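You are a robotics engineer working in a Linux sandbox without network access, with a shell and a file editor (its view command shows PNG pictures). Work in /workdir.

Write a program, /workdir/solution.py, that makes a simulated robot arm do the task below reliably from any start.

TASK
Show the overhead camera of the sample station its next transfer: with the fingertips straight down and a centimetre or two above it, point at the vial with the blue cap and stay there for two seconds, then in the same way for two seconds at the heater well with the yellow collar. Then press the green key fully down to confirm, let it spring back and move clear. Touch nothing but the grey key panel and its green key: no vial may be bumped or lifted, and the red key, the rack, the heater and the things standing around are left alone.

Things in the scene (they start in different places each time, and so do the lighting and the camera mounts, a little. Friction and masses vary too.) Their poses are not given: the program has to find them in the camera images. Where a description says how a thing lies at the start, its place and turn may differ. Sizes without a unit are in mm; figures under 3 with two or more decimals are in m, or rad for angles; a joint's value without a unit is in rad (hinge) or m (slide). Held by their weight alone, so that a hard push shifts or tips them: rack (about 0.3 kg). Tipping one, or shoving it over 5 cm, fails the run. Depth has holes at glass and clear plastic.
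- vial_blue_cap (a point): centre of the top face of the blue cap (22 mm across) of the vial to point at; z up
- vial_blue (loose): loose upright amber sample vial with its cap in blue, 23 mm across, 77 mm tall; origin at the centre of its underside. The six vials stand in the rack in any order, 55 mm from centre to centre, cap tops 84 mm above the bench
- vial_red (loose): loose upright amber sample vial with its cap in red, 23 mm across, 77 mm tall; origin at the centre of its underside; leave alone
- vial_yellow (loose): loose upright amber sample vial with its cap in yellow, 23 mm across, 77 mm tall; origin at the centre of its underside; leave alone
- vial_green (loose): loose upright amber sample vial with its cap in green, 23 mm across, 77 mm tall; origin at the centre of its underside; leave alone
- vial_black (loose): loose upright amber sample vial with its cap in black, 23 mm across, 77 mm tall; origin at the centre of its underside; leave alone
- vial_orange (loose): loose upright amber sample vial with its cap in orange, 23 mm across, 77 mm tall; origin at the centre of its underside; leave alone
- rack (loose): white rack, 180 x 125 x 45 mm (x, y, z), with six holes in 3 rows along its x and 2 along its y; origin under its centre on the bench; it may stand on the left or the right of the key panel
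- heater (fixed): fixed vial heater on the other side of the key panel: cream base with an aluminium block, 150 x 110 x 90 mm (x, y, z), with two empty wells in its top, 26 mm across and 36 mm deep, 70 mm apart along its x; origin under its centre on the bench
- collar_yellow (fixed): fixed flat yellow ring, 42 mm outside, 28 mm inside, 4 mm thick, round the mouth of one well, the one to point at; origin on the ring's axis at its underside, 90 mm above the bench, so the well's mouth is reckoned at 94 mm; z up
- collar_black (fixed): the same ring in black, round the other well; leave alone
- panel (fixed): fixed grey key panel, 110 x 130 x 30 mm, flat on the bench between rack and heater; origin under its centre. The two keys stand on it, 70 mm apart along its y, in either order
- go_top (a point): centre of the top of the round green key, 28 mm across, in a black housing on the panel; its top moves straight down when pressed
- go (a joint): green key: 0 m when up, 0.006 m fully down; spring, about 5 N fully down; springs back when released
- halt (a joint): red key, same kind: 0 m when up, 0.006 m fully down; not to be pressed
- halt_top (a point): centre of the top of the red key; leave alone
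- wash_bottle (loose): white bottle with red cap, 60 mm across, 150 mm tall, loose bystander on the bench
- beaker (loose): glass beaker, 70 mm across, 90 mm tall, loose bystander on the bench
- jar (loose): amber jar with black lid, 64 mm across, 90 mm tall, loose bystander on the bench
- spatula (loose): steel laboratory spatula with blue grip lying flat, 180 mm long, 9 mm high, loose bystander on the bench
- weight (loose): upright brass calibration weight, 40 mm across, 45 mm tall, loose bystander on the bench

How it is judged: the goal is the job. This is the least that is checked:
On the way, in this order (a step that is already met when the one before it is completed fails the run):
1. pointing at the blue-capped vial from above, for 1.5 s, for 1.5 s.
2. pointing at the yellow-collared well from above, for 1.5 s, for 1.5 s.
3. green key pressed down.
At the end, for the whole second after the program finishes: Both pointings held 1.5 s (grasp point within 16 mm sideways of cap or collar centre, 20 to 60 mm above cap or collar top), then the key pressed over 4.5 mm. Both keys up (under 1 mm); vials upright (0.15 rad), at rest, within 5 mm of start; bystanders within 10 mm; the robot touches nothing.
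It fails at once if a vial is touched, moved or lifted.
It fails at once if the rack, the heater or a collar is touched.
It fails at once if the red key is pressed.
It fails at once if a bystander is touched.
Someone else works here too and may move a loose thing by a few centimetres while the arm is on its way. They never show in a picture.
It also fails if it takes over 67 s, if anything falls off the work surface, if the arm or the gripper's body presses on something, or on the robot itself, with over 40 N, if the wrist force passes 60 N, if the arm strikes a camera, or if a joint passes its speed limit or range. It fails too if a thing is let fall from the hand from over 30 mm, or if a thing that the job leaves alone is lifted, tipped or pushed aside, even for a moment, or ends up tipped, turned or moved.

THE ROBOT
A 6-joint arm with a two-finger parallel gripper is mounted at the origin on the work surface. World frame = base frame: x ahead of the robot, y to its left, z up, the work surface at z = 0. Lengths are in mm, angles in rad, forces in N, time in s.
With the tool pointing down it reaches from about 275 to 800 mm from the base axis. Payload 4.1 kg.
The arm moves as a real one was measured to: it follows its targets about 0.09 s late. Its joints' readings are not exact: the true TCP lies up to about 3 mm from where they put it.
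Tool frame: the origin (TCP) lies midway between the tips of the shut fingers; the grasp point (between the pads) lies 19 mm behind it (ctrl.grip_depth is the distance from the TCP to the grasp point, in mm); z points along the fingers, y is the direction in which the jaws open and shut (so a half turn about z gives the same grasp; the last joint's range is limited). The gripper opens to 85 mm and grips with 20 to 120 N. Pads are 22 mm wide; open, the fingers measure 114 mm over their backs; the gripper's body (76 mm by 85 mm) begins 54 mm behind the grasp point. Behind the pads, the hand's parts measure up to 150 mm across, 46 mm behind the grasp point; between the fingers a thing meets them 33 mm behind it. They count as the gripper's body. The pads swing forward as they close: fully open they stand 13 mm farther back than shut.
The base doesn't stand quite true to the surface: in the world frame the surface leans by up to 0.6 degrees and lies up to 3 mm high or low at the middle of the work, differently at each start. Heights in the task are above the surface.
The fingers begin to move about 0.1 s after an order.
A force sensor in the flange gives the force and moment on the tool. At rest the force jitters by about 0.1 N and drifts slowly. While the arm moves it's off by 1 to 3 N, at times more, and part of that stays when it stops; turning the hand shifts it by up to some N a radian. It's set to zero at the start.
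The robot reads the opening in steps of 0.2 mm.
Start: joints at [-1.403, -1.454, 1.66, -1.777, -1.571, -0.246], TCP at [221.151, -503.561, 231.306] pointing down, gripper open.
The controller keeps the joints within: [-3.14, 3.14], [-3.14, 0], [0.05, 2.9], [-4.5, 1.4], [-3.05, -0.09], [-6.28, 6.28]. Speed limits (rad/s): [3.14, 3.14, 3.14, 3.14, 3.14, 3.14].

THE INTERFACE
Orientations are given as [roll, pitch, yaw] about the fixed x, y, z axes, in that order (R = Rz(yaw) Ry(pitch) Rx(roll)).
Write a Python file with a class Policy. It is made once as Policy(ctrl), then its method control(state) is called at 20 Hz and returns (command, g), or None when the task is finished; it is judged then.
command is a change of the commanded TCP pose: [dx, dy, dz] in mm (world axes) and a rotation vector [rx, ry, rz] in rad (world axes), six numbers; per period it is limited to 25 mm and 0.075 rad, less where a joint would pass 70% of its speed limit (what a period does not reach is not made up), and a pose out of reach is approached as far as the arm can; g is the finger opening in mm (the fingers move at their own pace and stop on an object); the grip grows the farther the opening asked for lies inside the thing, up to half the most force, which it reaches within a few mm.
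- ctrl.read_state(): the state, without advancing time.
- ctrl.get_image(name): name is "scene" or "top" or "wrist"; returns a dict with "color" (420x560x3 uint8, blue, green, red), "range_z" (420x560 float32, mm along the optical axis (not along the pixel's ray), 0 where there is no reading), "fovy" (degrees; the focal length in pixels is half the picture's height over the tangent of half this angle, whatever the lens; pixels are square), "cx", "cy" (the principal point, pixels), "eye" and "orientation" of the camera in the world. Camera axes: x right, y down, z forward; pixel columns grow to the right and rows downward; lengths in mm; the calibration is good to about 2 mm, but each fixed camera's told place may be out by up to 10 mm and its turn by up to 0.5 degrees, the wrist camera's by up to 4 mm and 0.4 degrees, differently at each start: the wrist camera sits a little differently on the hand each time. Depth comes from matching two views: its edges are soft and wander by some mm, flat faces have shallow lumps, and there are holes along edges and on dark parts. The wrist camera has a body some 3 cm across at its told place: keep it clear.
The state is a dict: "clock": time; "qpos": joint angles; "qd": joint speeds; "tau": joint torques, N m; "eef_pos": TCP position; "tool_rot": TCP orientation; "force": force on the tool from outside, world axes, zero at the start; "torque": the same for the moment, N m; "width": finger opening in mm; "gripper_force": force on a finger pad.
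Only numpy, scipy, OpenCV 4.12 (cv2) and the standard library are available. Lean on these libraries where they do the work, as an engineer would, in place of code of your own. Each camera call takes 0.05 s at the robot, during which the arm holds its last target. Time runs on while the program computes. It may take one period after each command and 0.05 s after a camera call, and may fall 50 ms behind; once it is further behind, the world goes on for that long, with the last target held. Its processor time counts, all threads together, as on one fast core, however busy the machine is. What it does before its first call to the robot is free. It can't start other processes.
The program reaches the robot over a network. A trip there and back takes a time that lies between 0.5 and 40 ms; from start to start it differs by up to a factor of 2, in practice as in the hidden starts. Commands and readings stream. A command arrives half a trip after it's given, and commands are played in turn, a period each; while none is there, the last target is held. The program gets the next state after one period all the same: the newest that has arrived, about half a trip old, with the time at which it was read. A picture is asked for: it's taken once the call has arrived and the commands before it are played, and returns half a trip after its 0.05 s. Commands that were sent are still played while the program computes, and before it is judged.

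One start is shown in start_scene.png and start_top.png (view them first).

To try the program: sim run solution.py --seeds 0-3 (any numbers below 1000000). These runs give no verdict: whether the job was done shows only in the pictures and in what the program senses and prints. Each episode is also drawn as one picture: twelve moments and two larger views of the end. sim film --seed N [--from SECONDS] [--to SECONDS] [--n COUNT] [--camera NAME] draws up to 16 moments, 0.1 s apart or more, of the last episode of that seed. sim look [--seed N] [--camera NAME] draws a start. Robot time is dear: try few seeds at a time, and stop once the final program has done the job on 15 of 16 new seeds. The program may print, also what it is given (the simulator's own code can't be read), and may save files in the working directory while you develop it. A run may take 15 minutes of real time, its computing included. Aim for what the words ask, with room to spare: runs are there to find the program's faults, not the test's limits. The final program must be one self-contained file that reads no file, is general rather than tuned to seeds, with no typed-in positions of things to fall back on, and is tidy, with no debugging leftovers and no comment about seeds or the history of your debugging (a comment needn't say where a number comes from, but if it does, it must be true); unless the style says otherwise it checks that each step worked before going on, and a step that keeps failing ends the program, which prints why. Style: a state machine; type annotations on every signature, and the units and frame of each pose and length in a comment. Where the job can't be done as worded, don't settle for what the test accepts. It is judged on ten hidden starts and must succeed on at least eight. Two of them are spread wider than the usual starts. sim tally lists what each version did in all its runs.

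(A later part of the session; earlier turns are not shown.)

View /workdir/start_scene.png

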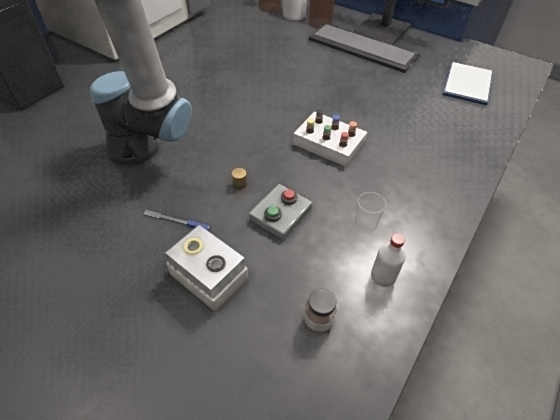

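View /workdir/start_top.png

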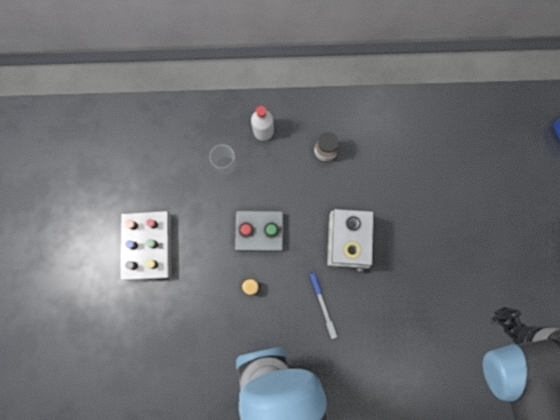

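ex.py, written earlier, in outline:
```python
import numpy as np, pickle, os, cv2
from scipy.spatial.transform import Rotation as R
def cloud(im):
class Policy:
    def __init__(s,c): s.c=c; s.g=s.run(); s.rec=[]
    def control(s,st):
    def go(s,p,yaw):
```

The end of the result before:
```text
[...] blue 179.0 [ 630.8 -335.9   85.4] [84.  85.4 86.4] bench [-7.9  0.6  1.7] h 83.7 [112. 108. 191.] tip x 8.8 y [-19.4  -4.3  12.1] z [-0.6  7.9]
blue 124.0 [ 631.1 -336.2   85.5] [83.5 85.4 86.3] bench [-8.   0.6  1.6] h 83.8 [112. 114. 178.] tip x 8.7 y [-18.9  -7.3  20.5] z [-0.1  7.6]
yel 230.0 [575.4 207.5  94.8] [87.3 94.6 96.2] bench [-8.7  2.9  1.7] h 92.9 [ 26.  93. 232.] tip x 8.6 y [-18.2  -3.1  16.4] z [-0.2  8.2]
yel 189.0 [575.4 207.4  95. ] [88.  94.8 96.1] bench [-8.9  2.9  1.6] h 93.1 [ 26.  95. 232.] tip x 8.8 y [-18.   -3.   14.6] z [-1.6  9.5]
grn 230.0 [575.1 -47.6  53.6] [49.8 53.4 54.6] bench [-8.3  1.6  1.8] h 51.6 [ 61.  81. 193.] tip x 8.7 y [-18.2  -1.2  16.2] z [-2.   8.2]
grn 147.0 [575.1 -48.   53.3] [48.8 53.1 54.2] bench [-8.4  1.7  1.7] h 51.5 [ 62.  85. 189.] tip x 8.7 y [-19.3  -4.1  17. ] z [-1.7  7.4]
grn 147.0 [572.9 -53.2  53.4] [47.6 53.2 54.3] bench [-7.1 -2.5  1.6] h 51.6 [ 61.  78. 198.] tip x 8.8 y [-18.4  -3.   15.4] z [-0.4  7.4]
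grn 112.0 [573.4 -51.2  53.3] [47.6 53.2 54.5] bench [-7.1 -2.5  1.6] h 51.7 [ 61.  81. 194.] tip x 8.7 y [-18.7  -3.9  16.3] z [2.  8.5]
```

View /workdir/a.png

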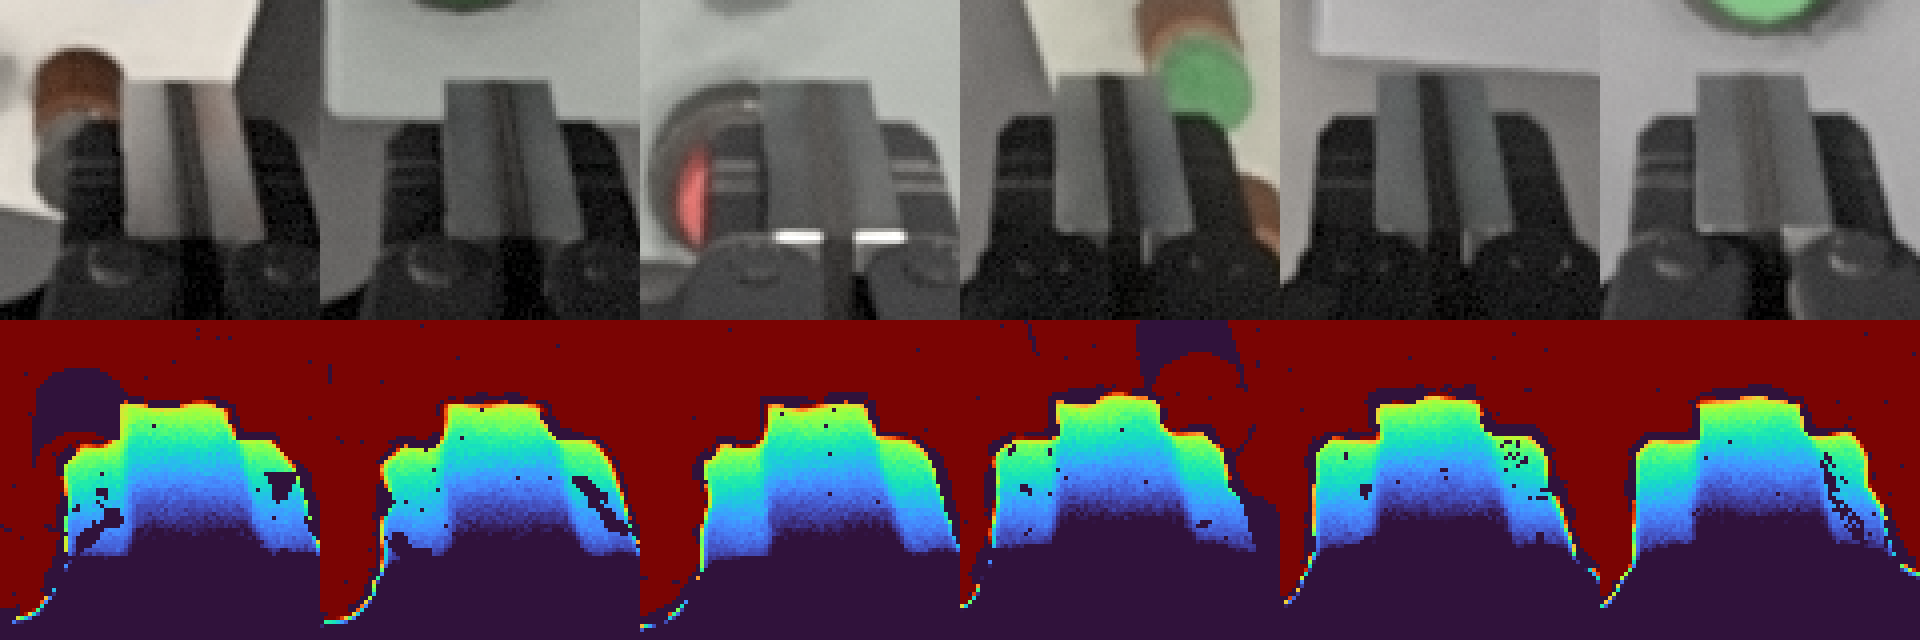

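```bash
cd /workdir; cat > an2.py <<'E'
import pickle,glob,cv2,numpy as np
from ex import cloud
from scipy.spatial.transform import Rotation as R
np.set_printoptions(precision=1,suppress=True,linewidth=200)
T,rec=pickle.load(open('data/e622.pkl','rb'))
nm,st,im=rec[0];P=cloud(im);ok=im['range_z']>0
Tl=(P-st['eef_pos'])@R.from_euler('xyz',st['tool_rot']).as_matrix()
for z in range(0,100,10):
    k=ok&(-Tl[...,2]>z)&(-Tl[...,2]<z+10)
    if k.sum(): print(z,k.sum(),np.percentile(Tl[k,1],[3,97]),np.percentile(Tl[k,0],[50,99]))
nm,st,im=rec[6];P=cloud(im);ok=im['range_z']>0
r=np.linalg.norm(P[...,:2]-[575.1,-48],axis=2)
for a in range(0,32,2): print(a,np.percentile(P[ok&(r>a)&(r<a+2)&(P[...,2]<80),2],[20,50,80]))
E
python3 an2.py
```

View /workdir/pics/film_8_1.png

```text
0 165 [-48.8  16.1] [5.6 9.2]
10 552 [-17.4  10.2] [6.5 9.6]
20 792 [-16.6  25.5] [6.3 9.6]
30 943 [-38.4  36.6] [7.5 9.8]
40 1743 [-37.4  33.2] [ 9.  11.7]
50 6011 [-37.9  32. ] [ 7.6 11.3]
60 5409 [-45.7  39.5] [ 9.5 15.5]
70 10082 [-52.6  45.9] [ 9.3 15.8]
80 11707 [-58.6  51.5] [10.  15.9]
90 2132 [-57.5  49. ] [16.8 18.8]
0 [52.8 53.2 53.7]
2 [52.7 53.2 54. ]
4 [53.1 53.6 54.1]
6 [52.9 53.4 54.1]
8 [53.1 53.6 54.1]
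10 [52.6 53.3 53.9]
12 [45.5 49.8 52.2]
14 [43.4 44.3 47.2]
16 [43.2 43.9 44.7]
18 [42.7 43.4 44.1]
20 [34.  39.5 42.4]
22 [31.4 32.5 37.1]
24 [31.1 31.8 33.4]
26 [31.  31.7 32.5]
28 [30.8 31.6 32.1]
30 [30.7 31.4 32.2]
```

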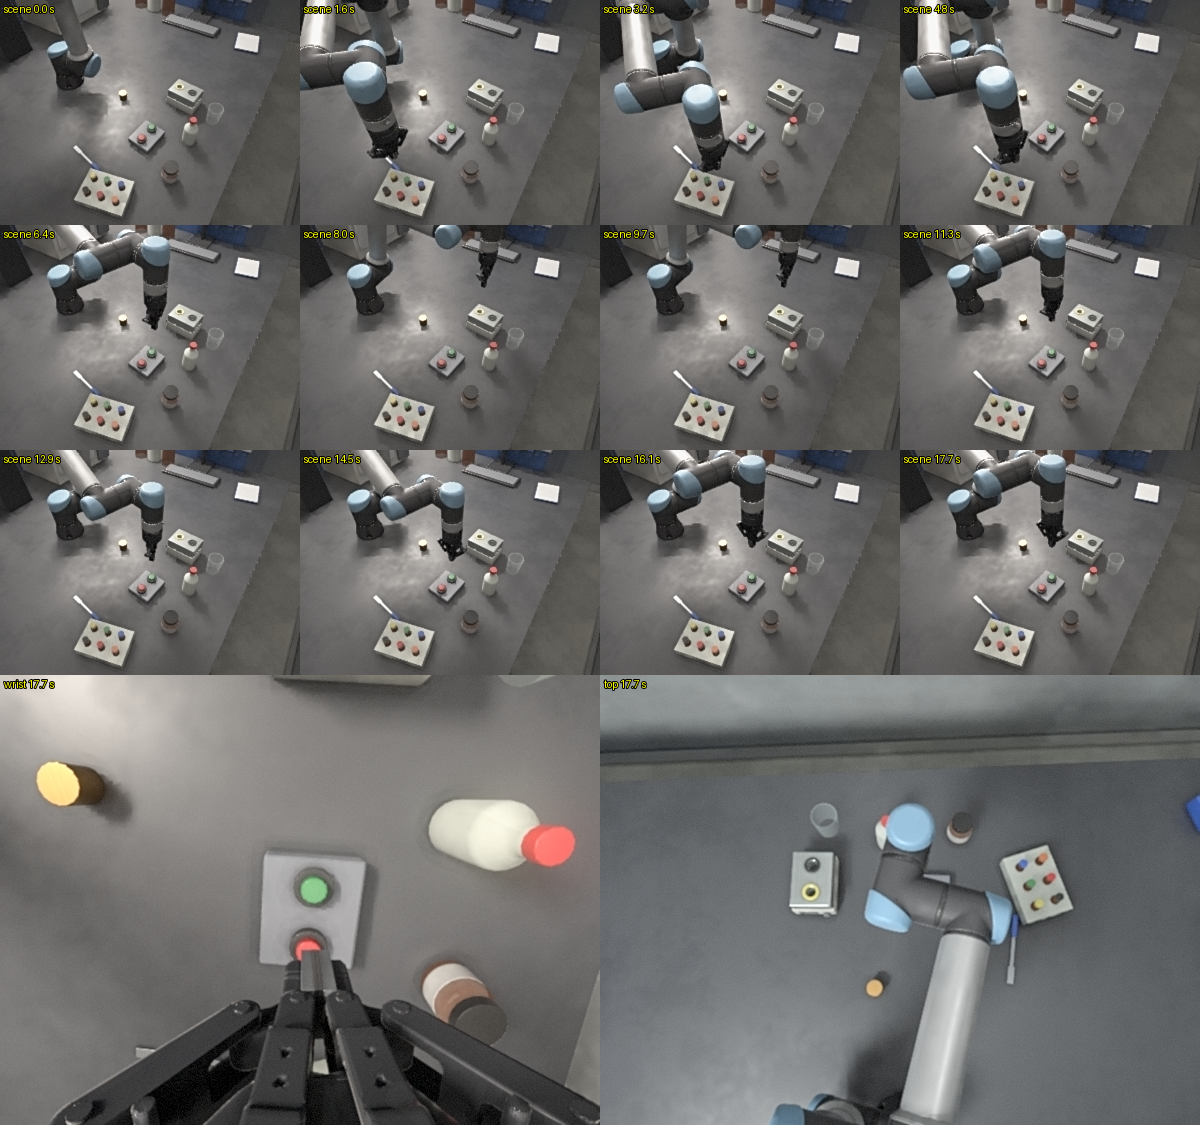

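```bash
cd /workdir; cat > solution.py <<'E'
"""Point at the blue-capped vial, then at the yellow-collared well, then press the green key.

A fixed camera finds the three targets roughly. The wrist camera measures each one from
above just before the hand goes down, and again afterwards to confirm the step.

Units: mm, rad, s, N. "World" is the robot's base frame (z up). "Tool" has its origin at the
TCP (between the shut fingertips), z along the fingers and y along the jaws' travel.
"""
from collections import Counter, deque
from dataclasses import dataclass
from enum import Enum, auto
from typing import Any, Callable, Optional

import cv2
import numpy as np
from scipy.spatial.transform import Rotation

Array = np.ndarray

PERIOD = 0.05  # s, control period
SHUT = 0.0  # mm, finger opening throughout the job
REACH = (260.0, 820.0)  # mm from the base axis, where targets are looked for
TRAVEL_Z = 210.0  # mm, world z of the TCP between targets; the tallest thing is 150 mm
TRAVEL_SPEED = 400.0  # mm/s, peak
VERTICAL_SPEED = 180.0  # mm/s, peak
TURN_SPEED = 1.0  # rad/s, peak
MIN_MOVE_TIME = 0.5  # s
SETTLE_TIME = (0.25, 1.0)  # s after a move's last command: earliest and latest arrival
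ARRIVED = (1.0, 0.01)  # mm and rad between the TCP and its goal
BUMP_FORCE = 12.0  # N, change of force that stops a free move

POINT_GAP = 15.0  # mm, fingertips above the thing pointed at
POINT_TIME = 2.2  # s, two seconds and a little margin
CENTRED = 5.0  # mm, horizontal distance from TCP to target that allows going down
UNMOVED = 4.0  # mm, horizontal shift up to which a target counts as not moved

PRESS_GAP = 7.0  # mm, fingertips above the key where the slow press starts
PRESS_SPEED = 3.0  # mm/s
KEY_TRAVEL = 6.0  # mm
PRESS_OVERRUN = 6.0  # mm below the expected end of travel where a press is given up
TOUCH_FORCE = 1.5  # N, upward force that shows contact with the key
BOTTOM_FORCE = 10.0  # N, twice the spring's force: the key is on its stop
MIN_STROKE = 3.0  # mm between those two forces; less means something rigid was hit
BOTTOM_TIME = 0.3  # s for which the key is held down
KEY_UP = 1.0  # mm, height the released key may lack

# Envelope of the shut hand above its fingertips, as boxes that are open upwards. Rows, mm in
# the tool frame: centre x, centre y, half size x, half size y, start behind the TCP.
HAND_BOXES = np.array([[0.0, 0.0, 20.0, 40.0, 35.0],  # fingers
                       [0.0, 0.0, 20.0, 75.0, 60.0],  # linkage
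                       [0.0, 0.0, 43.0, 43.0, 70.0],  # body
                       [77.0, -10.0, 22.0, 22.0, 120.0]])  # wrist camera
YAWS = np.radians([0, 20, -20, 40, -40, 60, -60, 90, -90])  # rad, world, best first
OBSTACLE_HEIGHTS = (60.0, 175.0)  # mm above the bench; what is higher is the robot itself
GOOD_CLEARANCE = 25.0  # mm, hand to obstacles, enough to accept a yaw at once
MIN_CLEARANCE = 5.0  # mm, hand to obstacles, needed to go down at all

MIN_SATURATIONS = (60, 45, 32)  # 0-255, tried in turn until a target is found
MAX_RETRIES = 3  # per target and kind of fault


@dataclass(frozen=True)
class Target:
    """A round, flat-topped coloured thing."""
    name: str
    hue: tuple[int, int]  # OpenCV hue range, 0-179
    radius: float  # mm
    top: tuple[float, float]  # mm above the bench, range in which its top may be measured
    support: float  # mm above the bench, the surface around it


CAP = Target("blue cap", (102, 130), 11.0, (68.0, 98.0), 45.0)
COLLAR = Target("yellow collar", (17, 40), 21.0, (76.0, 108.0), 90.0)
KEY = Target("green key", (45, 90), 14.0, (36.0, 64.0), 30.0)
SEQUENCE = (CAP, COLLAR, KEY)


class StepFailed(Exception):
    """The job cannot go on; the message says why."""


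class View:
    """One picture as a coloured point cloud with heights above the bench."""

    def __init__(self, image: dict[str, Any]) -> None:
        depth = image["range_z"]  # mm along the optical axis
        rows, cols = np.indices(depth.shape)
        focal = depth.shape[0] / 2 / np.tan(np.radians(image["fovy"]) / 2)  # pixels
        local = np.dstack([(cols - image["cx"]) / focal * depth,
                           (rows - image["cy"]) / focal * depth, depth])  # mm, camera frame
        turn = Rotation.from_euler("xyz", image["orientation"]).as_matrix()
        self.points = local @ turn.T + image["eye"]  # mm, world, one per pixel
        distance = np.hypot(self.points[..., 0], self.points[..., 1])  # mm from the base axis
        self.valid = (depth > 0) & (distance > REACH[0]) & (distance < REACH[1])
        self.height = self.points[..., 2] - self._bench_z()  # mm above the bench
        self.hsv = cv2.cvtColor(image["color"], cv2.COLOR_BGR2HSV)

    def _bench_z(self) -> Array:
        """World z (mm) of the bench under each pixel's point, from a trimmed plane fit."""
        near = self.points[self.valid & (np.abs(self.points[..., 2]) < 28.0)][::10]  # mm, world
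        if len(near) < 100:
            return np.zeros(self.valid.shape)
        design = np.column_stack([near[:, :2], np.ones(len(near))])
        plane = np.array([0.0, 0.0, np.median(near[:, 2])])
        for band in (15.0, 8.0, 4.0):  # mm from the plane
            inliers = np.abs(design @ plane - near[:, 2]) < band
            plane = np.linalg.lstsq(design[inliers], near[inliers, 2], rcond=None)[0]
        return self.points[..., :2] @ plane[:2] + plane[2]

    def obstacles(self) -> Array:
        """Points (mm, world) of the things tall enough to meet the hand."""
        low, high = OBSTACLE_HEIGHTS
        return self.points[self.valid & (self.height > low) & (self.height < high)]

    def find(self, target: Target, whole: bool = True) -> Optional[Array]:
        """Centre (mm, world) of the target's top; of its visible part if not `whole`."""
        for saturation in MIN_SATURATIONS:
            mask = cv2.inRange(self.hsv, (target.hue[0], saturation, 40), (target.hue[1], 255, 255))
            mask[~self.valid | (self.height < target.top[0] - 10.0)
                 | (self.height > target.top[1] + 10.0)] = 0
            # Labelling a dilated mask joins pieces that glare or depth holes have parted.
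            count, labels = cv2.connectedComponents(cv2.dilate(mask, np.ones((5, 5), np.uint8)))
            labels[mask == 0] = 0
            areas = np.bincount(labels.ravel(), minlength=count)  # pixels
            areas[0] = 0
            for label in np.argsort(-areas)[:6]:
                if areas[label] < 12:
                    break
                centre = self._measure(labels == label, target, whole)
                if centre is not None:
                    return centre
        return None

    def _measure(self, blob: Array, target: Target, whole: bool) -> Optional[Array]:
        """Centre (mm, world) of a blob's top, if its height, size and support fit the target."""
        points, heights = self.points[blob], self.height[blob]  # mm, world; mm above the bench
        top = np.percentile(heights, 65, method="nearest")  # mm above the bench
        if not target.top[0] < top < target.top[1]:
            return None
        face = points[np.abs(heights - top) < 5.0]  # mm, world
        xy, radius = cv2.minEnclosingCircle(face[:, :2].astype(np.float32))  # mm, world
        if radius > 1.4 * target.radius or (whole and radius < 0.65 * target.radius):
            return None
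        distance = np.linalg.norm(self.points[..., :2] - xy, axis=2)  # mm from the centre
        around = self.height[self.valid & (distance > 24.0) & (distance < 30.0)
                             & (self.height < target.top[1])]  # mm above the bench
        if len(around) == 0 or abs(np.median(around) - target.support) > 14.0:
            return None
        return np.array([*xy, np.median(face[:, 2])])


def pointing_down(yaw: float) -> Rotation:
    """Tool orientation (world) with the fingers straight down and tool x at `yaw` (rad)."""
    return Rotation.from_euler("xyz", [np.pi, 0.0, yaw])


def sideways(a: Array, b: Array) -> float:
    """Horizontal distance (mm) between two points (mm, world)."""
    return float(np.linalg.norm(a[:2] - b[:2]))


def clearance(obstacles: Array, tcp: Array, yaw: float) -> float:
    """Least gap (mm) from the hand, lowered to `tcp`, to `obstacles` (both mm, world)."""
    local = pointing_down(yaw).inv().apply(obstacles - tcp)[:, None, :]  # mm, tool frame
    across = np.abs(local[..., :2] - HAND_BOXES[:, :2]) - HAND_BOXES[:, 2:4]  # mm
    below = local[..., 2:] + HAND_BOXES[:, 4:]  # mm
    gaps = np.linalg.norm(np.maximum(np.concatenate([across, below], axis=2), 0.0), axis=2)
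    strays = 5  # nearest points ignored as depth noise
    return float(np.sort(gaps.min(axis=1))[strays]) if len(gaps) > strays else np.inf


def choose_yaw(obstacles: Array, tcp: Array) -> float:
    """Yaw (rad, world) that keeps the hand at `tcp` clear of `obstacles` (both mm, world)."""
    near = obstacles[np.linalg.norm(obstacles[:, :2] - tcp[:2], axis=1) < 150.0][::3]  # mm, world
    return float(max(YAWS, key=lambda yaw: min(clearance(near, tcp, yaw), GOOD_CLEARANCE)))


class Move:
    """A smooth move to a pose with the fingers down, swinging round the base axis."""

    def __init__(self, state: dict[str, Any], goal: Array, yaw: float, speed: float) -> None:
        self.goal = goal  # mm, world
        self.yaw = yaw  # rad, world
        self.speed = speed  # mm/s, peak
        self.start_force = state["force"].copy()  # N, world
        self.sent_at = state["clock"]  # s, when the latest step went out
        start = state["eef_pos"]  # mm, world
        turn = self._turn_left(state)  # rad, world rotation vector
        cruise = max(np.linalg.norm(goal - start) / speed, np.linalg.norm(turn) / TURN_SPEED)  # s
        count = int(np.ceil(max(np.pi / 2 * cruise, MIN_MOVE_TIME) / PERIOD))
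        share = (1 - np.cos(np.linspace(0.0, np.pi, count + 1))) / 2
        # Radius (mm), azimuth (rad) and z (mm) about the world's z axis.
        first, last = (np.array([np.hypot(x, y), np.arctan2(y, x), z]) for x, y, z in (start, goal))
        radius, azimuth, z = (first + np.outer(share, last - first)).T
        path = np.column_stack([radius * np.cos(azimuth), radius * np.sin(azimuth), z,
                                np.outer(share, turn)])  # mm and rad, world
        self.steps = deque(np.diff(path, axis=0))

    def _turn_left(self, state: dict[str, Any]) -> Array:
        """Rotation vector (rad, world) from the tool's orientation to the goal's."""
        now = Rotation.from_euler("xyz", state["tool_rot"])
        return (pointing_down(self.yaw) * now.inv()).as_rotvec()

    def arrived(self, state: dict[str, Any]) -> bool:
        """Whether the tool is at the goal."""
        return bool(np.linalg.norm(self.goal - state["eef_pos"]) < ARRIVED[0]
                    and np.linalg.norm(self._turn_left(state)) < ARRIVED[1])


class Step(Enum):
    """States of the job."""
    SURVEY = auto()  # find all targets with the fixed cameras
    APPROACH = auto()  # travel to above the current target
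    LOCATE = auto()  # measure it with the wrist camera, centre on it and go down
    START_POINT = auto()  # check that it has not been moved meanwhile
    POINT = auto()  # hold still above it, then rise
    CHECK_POINT = auto()  # check that it is still where the fingers pointed
    START_PRESS = auto()  # zero the force just above the key
    PRESS = auto()  # creep down until the key is on its stop
    HOLD_KEY = auto()  # keep it down, check the stroke, then rise
    CHECK_KEY = auto()  # check that it has sprung back
    DONE = auto()


class Policy:
    """State machine; a state's handler runs whenever no move is under way."""

    def __init__(self, ctrl: Any) -> None:
        self.ctrl = ctrl
        self.step = Step.SURVEY
        self.handlers: dict[Step, Callable[[], Step]] = {
            Step.SURVEY: self._survey, Step.APPROACH: self._approach, Step.LOCATE: self._locate,
            Step.START_POINT: self._start_point, Step.POINT: self._point,
            Step.CHECK_POINT: self._check_point, Step.START_PRESS: self._start_press,
            Step.PRESS: self._press, Step.HOLD_KEY: self._hold_key, Step.CHECK_KEY: self._check_key}
        self.state: dict[str, Any] = {}
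        self.command = np.zeros(6)  # mm and rad, world, this period's change of pose
        self.move: Optional[Move] = None
        self.todo = deque(SEQUENCE)
        self.places: dict[Target, Array] = {}  # mm, world, centre of each target's top
        self.obstacles = np.empty((0, 3))  # mm, world, from the survey
        self.yaw = 0.0  # rad, world, of the tool
        self.since = 0.0  # s, start of the current hold
        self.zero_force = 0.0  # N, world z, reading before the press
        self.touch_z = 0.0  # mm, world z of the TCP when it last felt no key
        self.retries: Counter[tuple[Target, str]] = Counter()
        self.failed = False

    def control(self, state: dict[str, Any]) -> Optional[tuple[Array, float]]:
        """Return this period's pose change (mm and rad, world) and finger opening (mm)."""
        self.state = state
        self.command = np.zeros(6)
        try:
            if self.move is not None:
                self._follow(self.move)
            elif self.step is Step.DONE:
                return None
            else:
                self.step = self.handlers[self.step]()
        except StepFailed as reason:
            print(f"Stopped: {reason}.")
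            if self.failed:
                return None
            self.failed, self.step = True, Step.DONE
            self._rise()
        return self.command, SHUT

    # Helpers

    @property
    def target(self) -> Target:
        return self.todo[0]

    @property
    def place(self) -> Array:
        """Centre (mm, world) of the current target's top."""
        return self.places[self.target]

    def _retry(self, fault: str, step: Step) -> Step:
        """Count a fault and go to `step`, unless the fault keeps coming back."""
        self.retries[self.target, fault] += 1
        if self.retries[self.target, fault] > MAX_RETRIES:
            raise StepFailed(f"{self.target.name}: {fault}")
        print(f"{self.target.name}: {fault}; trying again.")
        return step

    def _look(self, camera: str) -> View:
        return View(self.ctrl.get_image(camera))

    def _rise(self) -> None:
        """Start straight up to the travel height."""
        goal = np.array([*self.state["eef_pos"][:2], TRAVEL_Z])  # mm, world
        self.move = Move(self.state, goal, self.state["tool_rot"][2], VERTICAL_SPEED)

    def _follow(self, move: Move) -> None:
        """Play a move, watch for contact, and wait until the arm has arrived."""
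        rising = move.goal[2] > self.state["eef_pos"][2] - ARRIVED[0] and move.speed == VERTICAL_SPEED
        if not rising and np.linalg.norm(self.state["force"] - move.start_force) > BUMP_FORCE:
            raise StepFailed(f"unexpected contact on the way to the {self.target.name}")
        waited = self.state["clock"] - move.sent_at  # s
        if move.steps:
            self.command, move.sent_at = move.steps.popleft(), self.state["clock"]
        elif waited > SETTLE_TIME[0] and move.arrived(self.state):
            self.move = None
        elif waited > SETTLE_TIME[1]:
            self._retry("the arm did not reach its goal", self.step)
            self.move = Move(self.state, move.goal, move.yaw, move.speed)

    def _lowest_pose(self) -> Array:
        """Lowest TCP position (mm, world) planned at the current target."""
        return self.place + [0.0, 0.0, -KEY_TRAVEL if self.target is KEY else POINT_GAP]

    # States

    def _survey(self) -> Step:
        for camera in ("top", "scene"):
            view = self._look(camera)
            if len(self.obstacles) == 0:
                self.obstacles = view.obstacles()
            for target in SEQUENCE:
                if target not in self.places and (place := view.find(target)) is not None:
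                    self.places[target] = place
            if len(self.places) == len(SEQUENCE):
                return Step.APPROACH
        missing = ", ".join(target.name for target in SEQUENCE if target not in self.places)
        return self._retry(f"the fixed cameras do not show the {missing}", Step.SURVEY)

    def _approach(self) -> Step:
        self.move = Move(self.state, np.array([*self.place[:2], TRAVEL_Z]), self.yaw, TRAVEL_SPEED)
        return Step.LOCATE

    def _locate(self) -> Step:
        view = self._look("wrist")
        place = view.find(self.target)  # mm, world
        if place is None:
            # Backing off along tool x shows what the fingers were hiding.
            back = pointing_down(self.yaw).apply([-25.0, 0.0, 0.0])  # mm, world
            self.move = Move(self.state, self.state["eef_pos"] + back, self.yaw, TRAVEL_SPEED)
            return self._retry("not seen by the wrist camera", Step.LOCATE)
        self.places[self.target] = place
        lowest, nearby = self._lowest_pose(), view.obstacles()  # mm, world
        yaw = self.yaw
        if clearance(nearby, lowest, yaw) < GOOD_CLEARANCE:
            yaw = choose_yaw(np.vstack([nearby, self.obstacles]), lowest)
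        if sideways(place, self.state["eef_pos"]) > CENTRED or yaw != self.yaw:
            self.yaw = yaw
            return Step.APPROACH
        if clearance(nearby, lowest, yaw) < MIN_CLEARANCE:
            return self._retry("no room for the hand", Step.LOCATE)
        gap = PRESS_GAP if self.target is KEY else POINT_GAP  # mm
        self.move = Move(self.state, place + [0.0, 0.0, gap], yaw, VERTICAL_SPEED)
        return Step.START_PRESS if self.target is KEY else Step.START_POINT

    def _start_point(self) -> Step:
        # The fingers hide most of the target now; what shows of it must lie within its rim.
        seen = self._look("wrist").find(self.target, whole=False)  # mm, world
        if seen is not None and sideways(seen, self.place) > self.target.radius + UNMOVED:
            self._rise()
            return self._retry("moved while the hand came down", Step.LOCATE)
        self.since = self.state["clock"]
        return Step.POINT

    def _point(self) -> Step:
        if self.state["clock"] - self.since < POINT_TIME:
            return Step.POINT
        self._rise()
        return Step.CHECK_POINT

    def _check_point(self) -> Step:
        seen = self._look("wrist").find(self.target)  # mm, world
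        if seen is None or sideways(seen, self.place) > UNMOVED:
            return self._retry("no longer where the fingers pointed", Step.LOCATE)
        print(f"Pointed at the {self.target.name}.")
        self.todo.popleft()
        return Step.APPROACH

    def _start_press(self) -> Step:
        self.zero_force = self.state["force"][2]
        self.touch_z = self.state["eef_pos"][2]
        return Step.PRESS

    def _press(self) -> Step:
        force = self.state["force"][2] - self.zero_force  # N, upward
        z = self.state["eef_pos"][2]  # mm, world
        if force < TOUCH_FORCE:
            self.touch_z = z
        if force > BOTTOM_FORCE:
            self.since = self.state["clock"]
            return Step.HOLD_KEY
        if z < self.place[2] - KEY_TRAVEL - PRESS_OVERRUN:
            self._rise()
            return self._retry("its stop was not felt", Step.LOCATE)
        self.command[2] = -PRESS_SPEED * PERIOD
        return Step.PRESS

    def _hold_key(self) -> Step:
        if self.state["clock"] - self.since < BOTTOM_TIME:
            return Step.HOLD_KEY
        stroke = self.touch_z - self.state["eef_pos"][2]  # mm
        self._rise()
        if stroke < MIN_STROKE:
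            return self._retry(f"did not go down", Step.LOCATE)
        return Step.CHECK_KEY

    def _check_key(self) -> Step:
        seen = self._look("wrist").find(KEY)  # mm, world
        if seen is None or seen[2] < self.place[2] - KEY_UP:
            return self._retry("not seen to spring back", Step.CHECK_KEY)
        print("Pressed the green key; it is back up and the hand is clear.")
        return Step.DONE
E
cat > off.py <<'E'
import pickle,glob,numpy as np,time
import solution as S
np.set_printoptions(precision=1,suppress=True,linewidth=200)
for f in sorted(glob.glob('data/s*.pkl')):
    d=pickle.load(open(f,'rb'))
    for n in('top','scene'):
        t=time.time();v=S.View(d[n]);r=[v.find(x) for x in S.SEQUENCE];print(f,n,r,round(time.time()-t,2),None if r[2] is None else S.clearance(v.obstacles(),r[2]-[0,0,6],0))
for f in sorted(glob.glob('data/e*.pkl')):
    T,rec=pickle.load(open(f,'rb'))
    for nm,st,im in rec:
        v=S.View(im);print(nm,st['eef_pos'][2].round(),[v.find(x) for x in S.SEQUENCE])
E
python3 off.py
```

```text
data/s0_866.pkl top [array([530.5, 114.3,  90.5]), array([ 514.9, -349.6,   92.1]), array([567.6, -70.7,  52.1])] 0.05 89.3539364627431
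data/s0_866.pkl scene [array([519.6, 125.5,  79.6]), array([ 502.7, -345.1,   81.8]), array([554.2, -63.2,  45.8])] 0.03 94.42079390123794
data/s1_868.pkl top [array([ 435.9, -254.5,   84. ]), array([422.2, 248.7,  85. ]), array([450.2,  16.2,  48.5])] 0.03 95.58218664445468
data/s1_868.pkl scene [array([ 439.8, -249.9,   75.1]), array([421.3, 247.1,  83.1]), array([451.7,  23.1,  44.6])] 0.03 92.63256804600627
data/s2_862.pkl top [array([548.2, 240.7,  84. ]), array([ 578.5, -241.6,   86.3]), array([629.1,  55.4,  51.7])] 0.03 70.15474535823685
data/s2_862.pkl scene [array([536.7, 238.5,  96.4]), array([ 568.8, -245.6,  102.5]), array([620.6,  50.6,  61.4])] 0.04 64.62531459619548
data/s3_865.pkl top [array([ 625.6, -329.6,   67.7]), array([569.6, 217.8,  85.5]), array([568.9, -37.1,  38.2])] 0.03 57.187096545751835
data/s3_865.pkl scene [array([ 634.2, -340.1,   79.2]), array([581.2, 203.3,  85.1]), array([581.9, -56.7,  41.8])] 0.03 56.410375237445415
data/s4_1423.pkl top [array([ 401.1, -285.7,   67.5]), array([560.7, 298. ,  76.5]), array([547.6,  58.1,  40.4])] 0.03 94.05220043225138
data/s4_1423.pkl scene [array([ 403.8, -291.8,   79.4]), array([554.1, 296.9,  89.1]), array([548.1,  48.6,  46.4])] 0.04 83.15470234179149
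data/s5_1420.pkl top [array([606.1, 277.9,  76.8]), array([ 562.3, -237.3,   81.2]), array([534.4, 110.5,  46. ])] 0.03 100.09525020138453
data/s5_1420.pkl scene [array([601.1, 284.5,  87.1]), array([ 566.1, -236.2,   99.3]), array([535.3, 112.4,  57.3])] 0.03 101.41562565135519
blue 230.0 [array([520.6, 117.5,  86.4]), None, array([556. , -69.6,  53.7])]
blue 179.0 [array([520.1, 117.7,  86.3]), None, array([554.9, -69. ,  53.3])]
blue 124.0 [array([521. , 117.5,  86.1]), None, array([555.2, -69.3,  52.9])]
yel 230.0 [None, array([ 505.4, -353.9,   92.9]), array([553. , -74.7,  52.4])]
yel 189.0 [None, array([ 504.8, -353.3,   92.7]), None]
grn 230.0 [array([520.4, 115.9,  86. ]), array([ 504.3, -338.5,   93.3]), array([554.3, -71.2,  53.3])]
grn 147.0 [array([518.7, 114.9,  85.3]), None, array([554.7, -71.3,  53. ])]
grn 147.0 [None, None, array([558.5, -74.3,  52.9])]
grn 112.0 [None, None, array([558.1, -74.6,  52.6])]
blue 230.0 [array([ 630.2, -335.9,   85.5]), None, array([570.3, -49.3,  53.7])]
blue 179.0 [array([ 629.7, -335.8,   85.4]), None, array([573. , -56.2,  50.3])]
blue 124.0 [array([ 630.1, -336. ,   85.5]), None, None]
yel 230.0 [None, array([574.8, 207. ,  94.8]), array([577.3, -47.2,  52.3])]
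yel 189.0 [None, array([575.2, 207.1,  95. ]), array([573. , -36.4,  45.1])]
grn 230.0 [None, array([573.2, 208.5,  95.3]), array([574.6, -48. ,  53.6])]
grn 147.0 [None, None, array([573.7, -48.2,  53.2])]
grn 147.0 [None, None, array([573.3, -54.6,  53.4])]
grn 112.0 [None, None, array([573.8, -54.3,  53.4])]
```

```bash
cd /workdir; python3 - <<'E'
s=open('solution.py').read()
def rep(a,b):
    global s
    assert s.count(a)==1,a
    s=s.replace(a,b)
rep('''goal: Array, yaw: float, speed: float) -> None:
''','''goal: Array, yaw: float, speed: float,
                 guarded: bool = True) -> None:
''')
rep('''        self.start_force =''','''        self.guarded = guarded  # whether a change of force stops the move
        self.start_force =''')
rep('''self.state["tool_rot"][2], VERTICAL_SPEED)''','''self.state["tool_rot"][2], VERTICAL_SPEED, guarded=False)''')
rep('''        rising = move.goal[2] > self.state["eef_pos"][2] - ARRIVED[0] and move.speed == VERTICAL_SPEED
        if not rising and''','''        if move.guarded and''')
rep('move.yaw, move.speed)','move.yaw, move.speed, move.guarded)')
rep('''        if clearance(nearby, lowest, yaw) < GOOD_CLEARANCE:
            yaw = choose_yaw(np.vstack([nearby, self.obstacles]), lowest)
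        if sideways(place, self.state["eef_pos"]) > CENTRED or yaw != self.yaw:
            self.yaw = yaw
            return Step.APPROACH
        if clearance(nearby, lowest, yaw) < MIN_CLEARANCE:
            return self._retry("no room for the hand", Step.LOCATE)
''','''        room = clearance(nearby, lowest, self.yaw)  # mm
        if room < GOOD_CLEARANCE and self.target not in self.turned_for:
            self.turned_for.add(self.target)
            self.yaw = choose_yaw(np.vstack([nearby, self.obstacles]), lowest)
            return Step.APPROACH
        if sideways(place, self.state["eef_pos"]) > CENTRED:
            self.centrings[self.target] += 1
            if self.centrings[self.target] > MAX_CENTRINGS:
                raise StepFailed(f"{self.target.name}: cannot centre on it")
            return Step.APPROACH
        if room < MIN_CLEARANCE:
            self.turned_for.discard(self.target)
            return self._retry("no room for the hand", Step.LOCATE)
''')
rep('''        yaw = self.yaw
''','')
rep('place + [0.0, 0.0, gap], yaw,','place + [0.0, 0.0, gap], self.yaw,')
rep('''        self.failed = False
''','''        self.centrings: Counter[Target] = Counter()
        self.turned_for: set[Target] = set()  # targets for which a yaw has been chosen
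        self.failed = False
''')
rep('''MAX_RETRIES = 3  # per target and kind of fault
''','''MAX_RETRIES = 3  # per target and kind of fault
MAX_CENTRINGS = 8  # per target
''')
rep('f"did not go down"','"did not go down"')
open('solution.py','w').write(s)
E
cat > tail.py <<'E'

import pickle as _pk
_P=Policy
class Policy(_P):
    def __init__(s,c):
        super().__init__(c); s.log=[]; s.ims=[]; s.prev=None; s.first=None
        np.set_printoptions(precision=1,suppress=True,linewidth=200)
    def _look(s,cam):
        im=s.ctrl.get_image(cam); s.ims.append((s.step.name,s.target.name,cam,s.state,im)); return View(im)
    def control(s,st):
        old=s.step; r=super().control(st)
        s.log.append((old.name,st['clock'],*st['eef_pos'],*st['force']))
        if s.first is None and len(s.places)==3: s.first=dict(s.places)
        if old is Step.HOLD_KEY and s.step is not old:
            print('key top %.1f touch %.1f bottom %.1f F %.1f'%(s.place[2],s.touch_z,st['eef_pos'][2],st['force'][2]-s.zero_force))
        if r is None:
            print('survey err',[s.places[t]-s.first[t] for t in SEQUENCE],'yaw',s.yaw,'centrings',list(s.centrings.values()))
            _pk.dump((s.log,s.ims,{t.name:p for t,p in s.places.items()}),open('/workdir/data/r_%d_%d.pkl'%tuple(s.places[KEY][:2]),'wb'))
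            print('file r_%d_%d'%tuple(s.places[KEY][:2]))
        return r
E
cat solution.py tail.py > dev.py; sim run dev.py --seeds 0-2
cat > pr.py <<'E'
import pickle,glob,numpy as np,sys
for f in sys.argv[1:]:
    log,ims,pl=pickle.load(open(f,'rb'));print(f,pl['green key'])
    L=[l for l in log if l[0] in('PRESS','HOLD_KEY') ]
    z0=L[0][7]
    print(' '.join('%.1f:%.1f'%(l[4]-pl['green key'][2],l[7]-z0) for l in L))
E
python3 pr.py data/r_*
```

```text
seed 0: ran (11.34 s)
  peaks (forces smoothed over 0.04 s; joint_speed as a share of its limit): {'wrist_N': 0.59, 'joint_speed': 0.31}
  printed:
    blue cap: no room for the hand; trying again.
    blue cap: no room for the hand; trying again.
    blue cap: no room for the hand; trying again.
    Stopped: blue cap: no room for the hand.
    survey err [array([-9.4, -1. ,  5.3]), array([0., 0., 0.]), array([0., 0., 0.])] yaw 0.0 centrings []
    file r_628_55
seed 1: ran (31.54 s)
  peaks (forces smoothed over 0.04 s; joint_speed as a share of its limit): {'wrist_N': 15.61, 'joint_speed': 0.3}
  printed:
    Pointed at the blue cap.
    yellow collar: no room for the hand; trying again.
    Pointed at the yellow collar.
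    green key: no room for the hand; trying again.
    key top 53.4 touch 51.0 bottom 46.6 F 13.0
    Pressed the green key; it is back up and the hand is clear.
    survey err [array([ 7.1, -7.1, 15.7]), array([  4.6, -11. ,  10.5]), array([ 3.9, -8.4, 13.1])] yaw 0.0 centrings []
    file r_573_-47
seed 2: ran (28.4 s)
  peaks (forces smoothed over 0.04 s; joint_speed as a share of its limit): {'wrist_N': 1.31, 'joint_speed': 0.25}
  printed:
    blue cap: no room for the hand; trying again.
    blue cap: no room for the hand; trying again.
    Pointed at the blue cap.
    yellow collar: no room for the hand; trying again.
    Pointed at the yellow collar.
    green key: no room for the hand; trying again.
    green key: no room for the hand; trying again.
    green key: no room for the hand; trying again.
    Stopped: green key: no room for the hand.
    survey err [array([-9.6,  2.2, -3.7]), array([-10.7,  -2.5,   1.9]), array([-9.5, -0.1,  0.5])] yaw 0.0 centrings []
    file r_555_-71
seed 0 drawn, picture: /workdir/pics/film_11_0.png
seed 1 drawn, picture: /workdir/pics/film_11_1.png
seed 2 drawn, picture: /workdir/pics/film_11_2.png
3 run
data/r_555_-71.pkl [555.56762695 -71.14878845  53.32995657]
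Traceback (most recent call last):
  File "/workdir/pr.py", line 5, in <module>
    z0=L[0][7]
       ~^^^
IndexError: list index out of range
```

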